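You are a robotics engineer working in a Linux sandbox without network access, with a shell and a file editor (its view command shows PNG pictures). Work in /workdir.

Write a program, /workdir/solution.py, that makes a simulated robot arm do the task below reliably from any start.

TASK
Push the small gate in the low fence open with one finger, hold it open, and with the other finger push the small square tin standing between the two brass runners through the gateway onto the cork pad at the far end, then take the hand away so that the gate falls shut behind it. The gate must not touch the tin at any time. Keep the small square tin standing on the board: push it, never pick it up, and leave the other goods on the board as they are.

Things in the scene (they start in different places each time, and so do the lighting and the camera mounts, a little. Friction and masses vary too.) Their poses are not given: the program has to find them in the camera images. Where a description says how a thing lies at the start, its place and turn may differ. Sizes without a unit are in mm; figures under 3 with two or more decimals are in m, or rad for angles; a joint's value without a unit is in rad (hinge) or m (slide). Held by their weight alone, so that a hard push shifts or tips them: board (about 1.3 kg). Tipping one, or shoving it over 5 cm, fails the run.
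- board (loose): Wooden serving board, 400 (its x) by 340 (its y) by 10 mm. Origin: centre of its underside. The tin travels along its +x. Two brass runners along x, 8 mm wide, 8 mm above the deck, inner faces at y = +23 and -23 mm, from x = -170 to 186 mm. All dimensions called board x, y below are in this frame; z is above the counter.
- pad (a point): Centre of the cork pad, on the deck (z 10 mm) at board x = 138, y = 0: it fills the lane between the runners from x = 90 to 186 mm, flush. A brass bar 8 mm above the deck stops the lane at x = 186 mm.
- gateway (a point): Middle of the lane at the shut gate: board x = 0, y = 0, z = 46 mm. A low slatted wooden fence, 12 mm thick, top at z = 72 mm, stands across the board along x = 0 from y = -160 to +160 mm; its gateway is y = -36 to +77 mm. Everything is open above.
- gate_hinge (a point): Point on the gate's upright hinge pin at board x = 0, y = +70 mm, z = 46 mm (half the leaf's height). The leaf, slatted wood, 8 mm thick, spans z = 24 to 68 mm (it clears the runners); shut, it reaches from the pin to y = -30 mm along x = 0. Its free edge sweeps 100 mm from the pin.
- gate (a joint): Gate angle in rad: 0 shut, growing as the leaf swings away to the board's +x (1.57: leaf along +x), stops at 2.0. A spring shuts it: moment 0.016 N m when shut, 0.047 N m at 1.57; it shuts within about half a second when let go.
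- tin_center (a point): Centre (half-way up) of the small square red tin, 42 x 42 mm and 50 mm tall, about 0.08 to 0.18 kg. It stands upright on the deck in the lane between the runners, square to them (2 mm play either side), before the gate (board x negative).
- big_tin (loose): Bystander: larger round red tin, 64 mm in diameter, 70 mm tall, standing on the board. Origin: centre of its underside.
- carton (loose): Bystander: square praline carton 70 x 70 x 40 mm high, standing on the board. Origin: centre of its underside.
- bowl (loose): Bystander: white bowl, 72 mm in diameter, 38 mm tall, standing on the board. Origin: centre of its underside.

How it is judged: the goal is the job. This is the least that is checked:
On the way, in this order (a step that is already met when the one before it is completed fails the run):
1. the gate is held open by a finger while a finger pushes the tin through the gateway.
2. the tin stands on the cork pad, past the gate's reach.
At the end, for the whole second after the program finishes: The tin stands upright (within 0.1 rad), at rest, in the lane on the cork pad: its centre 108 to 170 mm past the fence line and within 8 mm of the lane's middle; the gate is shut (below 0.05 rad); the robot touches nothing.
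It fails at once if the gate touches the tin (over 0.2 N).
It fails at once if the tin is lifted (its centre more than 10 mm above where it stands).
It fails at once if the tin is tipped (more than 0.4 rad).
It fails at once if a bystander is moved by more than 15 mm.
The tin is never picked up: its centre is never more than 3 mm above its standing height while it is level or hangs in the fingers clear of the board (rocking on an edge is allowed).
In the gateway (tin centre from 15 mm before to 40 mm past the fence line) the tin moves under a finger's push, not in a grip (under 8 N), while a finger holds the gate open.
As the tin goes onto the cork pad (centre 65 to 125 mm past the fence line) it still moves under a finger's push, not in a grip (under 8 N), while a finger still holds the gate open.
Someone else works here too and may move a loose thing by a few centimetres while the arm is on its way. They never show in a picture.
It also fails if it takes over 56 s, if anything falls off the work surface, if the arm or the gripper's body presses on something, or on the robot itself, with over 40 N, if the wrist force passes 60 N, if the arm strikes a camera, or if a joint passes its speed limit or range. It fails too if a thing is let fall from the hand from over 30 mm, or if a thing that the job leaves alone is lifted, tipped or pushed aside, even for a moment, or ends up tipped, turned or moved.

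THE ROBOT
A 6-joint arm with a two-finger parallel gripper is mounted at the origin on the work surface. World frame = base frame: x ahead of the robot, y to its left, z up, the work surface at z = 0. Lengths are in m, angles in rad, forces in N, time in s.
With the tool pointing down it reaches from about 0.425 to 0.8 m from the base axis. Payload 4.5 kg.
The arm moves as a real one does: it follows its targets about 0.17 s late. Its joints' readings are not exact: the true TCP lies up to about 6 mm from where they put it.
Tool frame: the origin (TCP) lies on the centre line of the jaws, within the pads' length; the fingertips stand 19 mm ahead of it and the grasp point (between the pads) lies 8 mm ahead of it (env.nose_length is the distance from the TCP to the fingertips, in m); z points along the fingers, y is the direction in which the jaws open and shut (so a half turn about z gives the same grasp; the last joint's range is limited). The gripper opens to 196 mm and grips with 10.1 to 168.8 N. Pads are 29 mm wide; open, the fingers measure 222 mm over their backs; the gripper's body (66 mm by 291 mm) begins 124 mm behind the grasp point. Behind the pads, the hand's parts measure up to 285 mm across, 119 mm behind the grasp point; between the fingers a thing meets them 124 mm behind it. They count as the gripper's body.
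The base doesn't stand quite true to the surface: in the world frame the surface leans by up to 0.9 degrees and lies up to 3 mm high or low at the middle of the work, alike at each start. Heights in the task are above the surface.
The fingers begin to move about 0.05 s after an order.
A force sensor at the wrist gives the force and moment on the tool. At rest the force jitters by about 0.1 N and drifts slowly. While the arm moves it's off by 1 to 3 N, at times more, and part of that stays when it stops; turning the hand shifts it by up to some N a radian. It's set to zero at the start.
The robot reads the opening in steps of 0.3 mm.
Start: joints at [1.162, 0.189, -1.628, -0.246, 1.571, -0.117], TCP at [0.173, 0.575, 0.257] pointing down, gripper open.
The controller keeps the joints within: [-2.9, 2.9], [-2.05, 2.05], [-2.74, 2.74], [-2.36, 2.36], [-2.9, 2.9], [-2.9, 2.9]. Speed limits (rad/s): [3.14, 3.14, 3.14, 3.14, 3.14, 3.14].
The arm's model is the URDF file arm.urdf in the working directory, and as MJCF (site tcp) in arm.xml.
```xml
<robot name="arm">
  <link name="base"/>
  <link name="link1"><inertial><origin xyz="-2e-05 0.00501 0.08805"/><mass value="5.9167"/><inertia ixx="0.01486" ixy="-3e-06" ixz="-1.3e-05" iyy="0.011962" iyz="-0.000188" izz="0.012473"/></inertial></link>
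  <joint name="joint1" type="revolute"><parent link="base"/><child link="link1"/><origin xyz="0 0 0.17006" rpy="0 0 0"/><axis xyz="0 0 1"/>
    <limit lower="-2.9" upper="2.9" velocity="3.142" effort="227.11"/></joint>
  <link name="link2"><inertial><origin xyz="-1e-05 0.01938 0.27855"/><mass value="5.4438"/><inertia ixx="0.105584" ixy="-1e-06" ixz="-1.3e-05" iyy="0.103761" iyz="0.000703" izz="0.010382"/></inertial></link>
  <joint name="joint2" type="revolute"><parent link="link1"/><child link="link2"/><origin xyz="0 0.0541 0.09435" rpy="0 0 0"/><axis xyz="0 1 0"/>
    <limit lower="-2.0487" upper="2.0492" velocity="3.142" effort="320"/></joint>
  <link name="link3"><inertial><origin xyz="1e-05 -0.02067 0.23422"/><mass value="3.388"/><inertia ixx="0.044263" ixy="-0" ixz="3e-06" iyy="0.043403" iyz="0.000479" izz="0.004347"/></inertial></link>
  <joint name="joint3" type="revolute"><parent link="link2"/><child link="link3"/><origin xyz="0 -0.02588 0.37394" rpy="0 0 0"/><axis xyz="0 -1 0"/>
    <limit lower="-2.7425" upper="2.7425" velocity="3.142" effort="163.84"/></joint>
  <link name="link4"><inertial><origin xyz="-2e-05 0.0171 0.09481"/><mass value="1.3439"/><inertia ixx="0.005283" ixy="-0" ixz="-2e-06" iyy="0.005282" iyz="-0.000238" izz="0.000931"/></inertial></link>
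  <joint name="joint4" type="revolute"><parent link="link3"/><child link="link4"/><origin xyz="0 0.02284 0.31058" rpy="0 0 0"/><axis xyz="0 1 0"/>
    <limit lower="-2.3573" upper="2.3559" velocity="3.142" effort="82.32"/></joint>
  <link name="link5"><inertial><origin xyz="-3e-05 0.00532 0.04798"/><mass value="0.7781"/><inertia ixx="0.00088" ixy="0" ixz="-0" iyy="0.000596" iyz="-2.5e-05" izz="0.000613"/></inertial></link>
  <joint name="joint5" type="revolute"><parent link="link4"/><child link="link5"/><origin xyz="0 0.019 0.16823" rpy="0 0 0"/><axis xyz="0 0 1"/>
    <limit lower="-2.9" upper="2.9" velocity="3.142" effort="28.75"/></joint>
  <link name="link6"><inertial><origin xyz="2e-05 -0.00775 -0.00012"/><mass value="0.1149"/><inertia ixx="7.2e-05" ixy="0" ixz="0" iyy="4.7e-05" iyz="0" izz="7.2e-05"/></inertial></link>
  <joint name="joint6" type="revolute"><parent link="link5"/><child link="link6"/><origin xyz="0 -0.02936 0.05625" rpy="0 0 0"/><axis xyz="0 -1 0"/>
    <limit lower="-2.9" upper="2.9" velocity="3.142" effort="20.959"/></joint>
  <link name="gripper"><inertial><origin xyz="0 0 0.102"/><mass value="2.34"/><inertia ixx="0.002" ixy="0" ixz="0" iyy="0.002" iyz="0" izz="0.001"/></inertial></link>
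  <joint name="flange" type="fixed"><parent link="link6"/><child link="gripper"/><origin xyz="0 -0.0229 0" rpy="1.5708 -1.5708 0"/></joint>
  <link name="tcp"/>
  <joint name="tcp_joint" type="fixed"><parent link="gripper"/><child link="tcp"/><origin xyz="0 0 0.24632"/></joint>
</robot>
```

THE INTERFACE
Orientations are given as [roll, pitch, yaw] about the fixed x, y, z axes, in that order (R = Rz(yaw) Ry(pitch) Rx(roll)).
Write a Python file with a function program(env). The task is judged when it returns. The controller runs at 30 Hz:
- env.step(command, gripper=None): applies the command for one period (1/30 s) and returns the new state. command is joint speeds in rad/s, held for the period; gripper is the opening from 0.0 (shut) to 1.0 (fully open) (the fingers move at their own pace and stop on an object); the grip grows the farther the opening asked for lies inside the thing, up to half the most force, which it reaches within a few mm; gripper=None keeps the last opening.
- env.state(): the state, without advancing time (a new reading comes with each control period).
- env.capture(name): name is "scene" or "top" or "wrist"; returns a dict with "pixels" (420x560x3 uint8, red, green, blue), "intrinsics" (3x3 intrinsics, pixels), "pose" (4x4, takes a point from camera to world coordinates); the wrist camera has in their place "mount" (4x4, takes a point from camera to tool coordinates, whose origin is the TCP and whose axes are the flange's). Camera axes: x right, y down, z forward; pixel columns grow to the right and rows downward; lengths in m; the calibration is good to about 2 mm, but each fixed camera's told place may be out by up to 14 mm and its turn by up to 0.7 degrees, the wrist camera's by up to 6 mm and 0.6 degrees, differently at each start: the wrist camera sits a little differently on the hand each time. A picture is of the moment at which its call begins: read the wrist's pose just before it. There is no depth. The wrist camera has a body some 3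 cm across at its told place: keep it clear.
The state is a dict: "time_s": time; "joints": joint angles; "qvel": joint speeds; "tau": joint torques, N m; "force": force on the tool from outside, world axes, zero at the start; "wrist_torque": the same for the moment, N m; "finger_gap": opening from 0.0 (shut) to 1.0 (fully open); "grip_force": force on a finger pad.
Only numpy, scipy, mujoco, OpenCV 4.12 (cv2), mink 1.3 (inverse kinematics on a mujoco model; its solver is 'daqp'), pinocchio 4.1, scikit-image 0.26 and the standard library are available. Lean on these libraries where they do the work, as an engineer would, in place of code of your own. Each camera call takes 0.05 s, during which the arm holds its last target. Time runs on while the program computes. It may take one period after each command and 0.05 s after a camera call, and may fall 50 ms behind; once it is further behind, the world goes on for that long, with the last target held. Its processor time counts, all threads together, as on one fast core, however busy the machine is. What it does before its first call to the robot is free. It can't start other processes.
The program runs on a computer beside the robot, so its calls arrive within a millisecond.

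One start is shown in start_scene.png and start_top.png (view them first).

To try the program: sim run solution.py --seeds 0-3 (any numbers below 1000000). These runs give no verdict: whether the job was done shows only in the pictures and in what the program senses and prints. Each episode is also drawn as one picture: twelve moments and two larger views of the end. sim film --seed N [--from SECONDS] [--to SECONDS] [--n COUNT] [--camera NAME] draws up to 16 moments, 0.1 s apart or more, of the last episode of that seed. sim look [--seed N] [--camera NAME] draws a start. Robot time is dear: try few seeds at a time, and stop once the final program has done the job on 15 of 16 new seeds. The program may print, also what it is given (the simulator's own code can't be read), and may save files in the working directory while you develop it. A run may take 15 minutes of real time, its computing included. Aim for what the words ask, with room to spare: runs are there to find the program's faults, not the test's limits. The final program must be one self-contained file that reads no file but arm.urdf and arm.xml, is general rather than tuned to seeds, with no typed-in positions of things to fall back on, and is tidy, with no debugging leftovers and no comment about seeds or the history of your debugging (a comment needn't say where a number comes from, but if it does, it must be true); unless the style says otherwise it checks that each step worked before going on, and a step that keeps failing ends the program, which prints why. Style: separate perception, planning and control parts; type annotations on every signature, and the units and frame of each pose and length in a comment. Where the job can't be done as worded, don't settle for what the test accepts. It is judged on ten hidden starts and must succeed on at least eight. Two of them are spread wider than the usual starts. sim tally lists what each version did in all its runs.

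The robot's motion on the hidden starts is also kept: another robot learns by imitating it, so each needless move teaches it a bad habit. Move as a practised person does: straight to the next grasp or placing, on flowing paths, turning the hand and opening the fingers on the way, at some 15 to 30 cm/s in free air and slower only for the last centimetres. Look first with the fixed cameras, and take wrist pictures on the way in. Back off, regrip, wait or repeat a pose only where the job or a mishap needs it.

View /workdir/start_scene.png

View /workdir/start_top.png

```bash
cd /workdir; ls -la; cat arm.xml; sim --help; sim run --help; sim look --help; sim film --help; nproc; python -V
```

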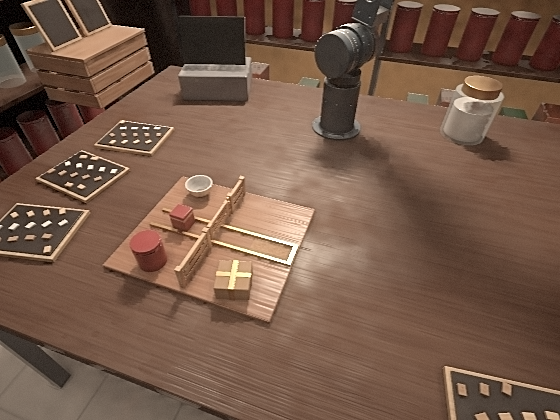

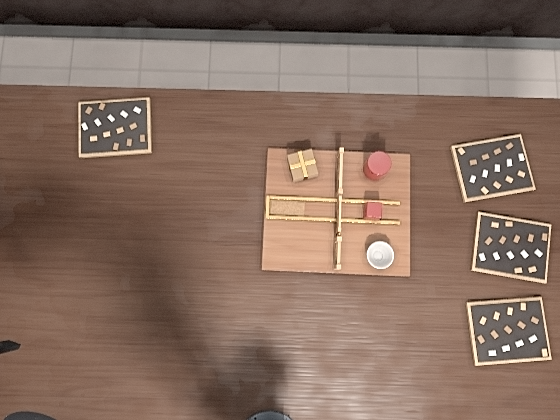

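```text
total 684
drwxr-xr-x  3 agent agent   4096 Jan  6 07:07 .
drwxr-xr-x 23 root  root    4096 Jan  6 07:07 ..
-rw-r--r--  1 agent agent   3059 Jan  1  1970 arm.urdf
-rw-r--r--  1 agent agent   2099 Jan  1  1970 arm.xml
drwxr-xr-x  2 agent agent   4096 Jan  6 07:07 pics
-rw-r--r--  1 agent agent 364182 Jan  1  1970 start_scene.png
-rw-r--r--  1 agent agent 311532 Jan  1  1970 start_top.png
<mujoco model="arm">
  <compiler angle="radian" eulerseq="XYZ"/>
  <worldbody>
    <body name="link1" pos="0 0 0.17006" euler="0 0 0">
      <joint name="joint1" axis="0 0 1" range="-2.9 2.9" armature="1.38"/>
      <inertial pos="-2e-05 0.00501 0.08805" mass="5.9167" fullinertia="0.01486 0.011962 0.012473 -3e-06 -1.3e-05 -0.000188"/>
      <body name="link2" pos="0 0.0541 0.09435" euler="0 0 0">
        <joint name="joint2" axis="0 1 0" range="-2.0487 2.0492" armature="2.33"/>
        <inertial pos="-1e-05 0.01938 0.27855" mass="5.4438" fullinertia="0.105584 0.103761 0.010382 -1e-06 -1.3e-05 0.000703"/>
        <body name="link3" pos="0 -0.02588 0.37394" euler="0 0 0">
          <joint name="joint3" axis="0 -1 0" range="-2.7425 2.7425" armature="0.855"/>
          <inertial pos="1e-05 -0.02067 0.23422" mass="3.388" fullinertia="0.044263 0.043403 0.004347 -0 3e-06 0.000479"/>
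          <body name="link4" pos="0 0.02284 0.31058" euler="0 0 0">
            <joint name="joint4" axis="0 1 0" range="-2.3573 2.3559" armature="0.515"/>
            <inertial pos="-2e-05 0.0171 0.09481" mass="1.3439" fullinertia="0.005283 0.005282 0.000931 -0 -2e-06 -0.000238"/>
            <body name="link5" pos="0 0.019 0.16823" euler="0 0 0">
              <joint name="joint5" axis="0 0 1" range="-2.9 2.9" armature="0.165"/>
              <inertial pos="-3e-05 0.00532 0.04798" mass="0.7781" fullinertia="0.00088 0.000596 0.000613 0 -0 -2.5e-05"/>
              <body name="link6" pos="0 -0.02936 0.05625" euler="0 0 0">
                <joint name="joint6" axis="0 -1 0" range="-2.9 2.9" armature="0.117"/>
                <inertial pos="2e-05 -0.00775 -0.00012" mass="0.1149" fullinertia="7.2e-05 4.7e-05 7.2e-05 0 0 0"/>
                <body name="gripper" pos="0 -0.0229 0" euler="1.5708 -1.5708 0">
                  <inertial pos="0 0 0.102" mass="2.34" diaginertia="0.002 0.002 0.001"/>
                  <site name="tcp" pos="0 0 0.24632"/>
                </body>
              </body>
            </body>
          </body>
        </body>
      </body>
    </body>
  </worldbody>
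</mujoco>usage: sim [-h] {run,look,film,tally} ...

positional arguments:
  {run,look,film,tally}

options:
  -h, --help            show this help message and exit
usage: sim run [-h] [--seeds SEEDS] [--film] program

positional arguments:
  program

options:
  -h, --help     show this help message and exit
  --seeds SEEDS
  --film
usage: sim look [-h] [--seed SEED] [--camera CAMERA]

options:
  -h, --help       show this help message and exit
  --seed SEED
  --camera CAMERA
usage: sim film [-h] [--seed SEED] [--from START] [--to STOP] [--n N]
                [--camera CAMERA]

options:
  -h, --help       show this help message and exit
  --seed SEED
  --from START
  --to STOP
  --n N
  --camera CAMERA
4
Python 3.13.15
```

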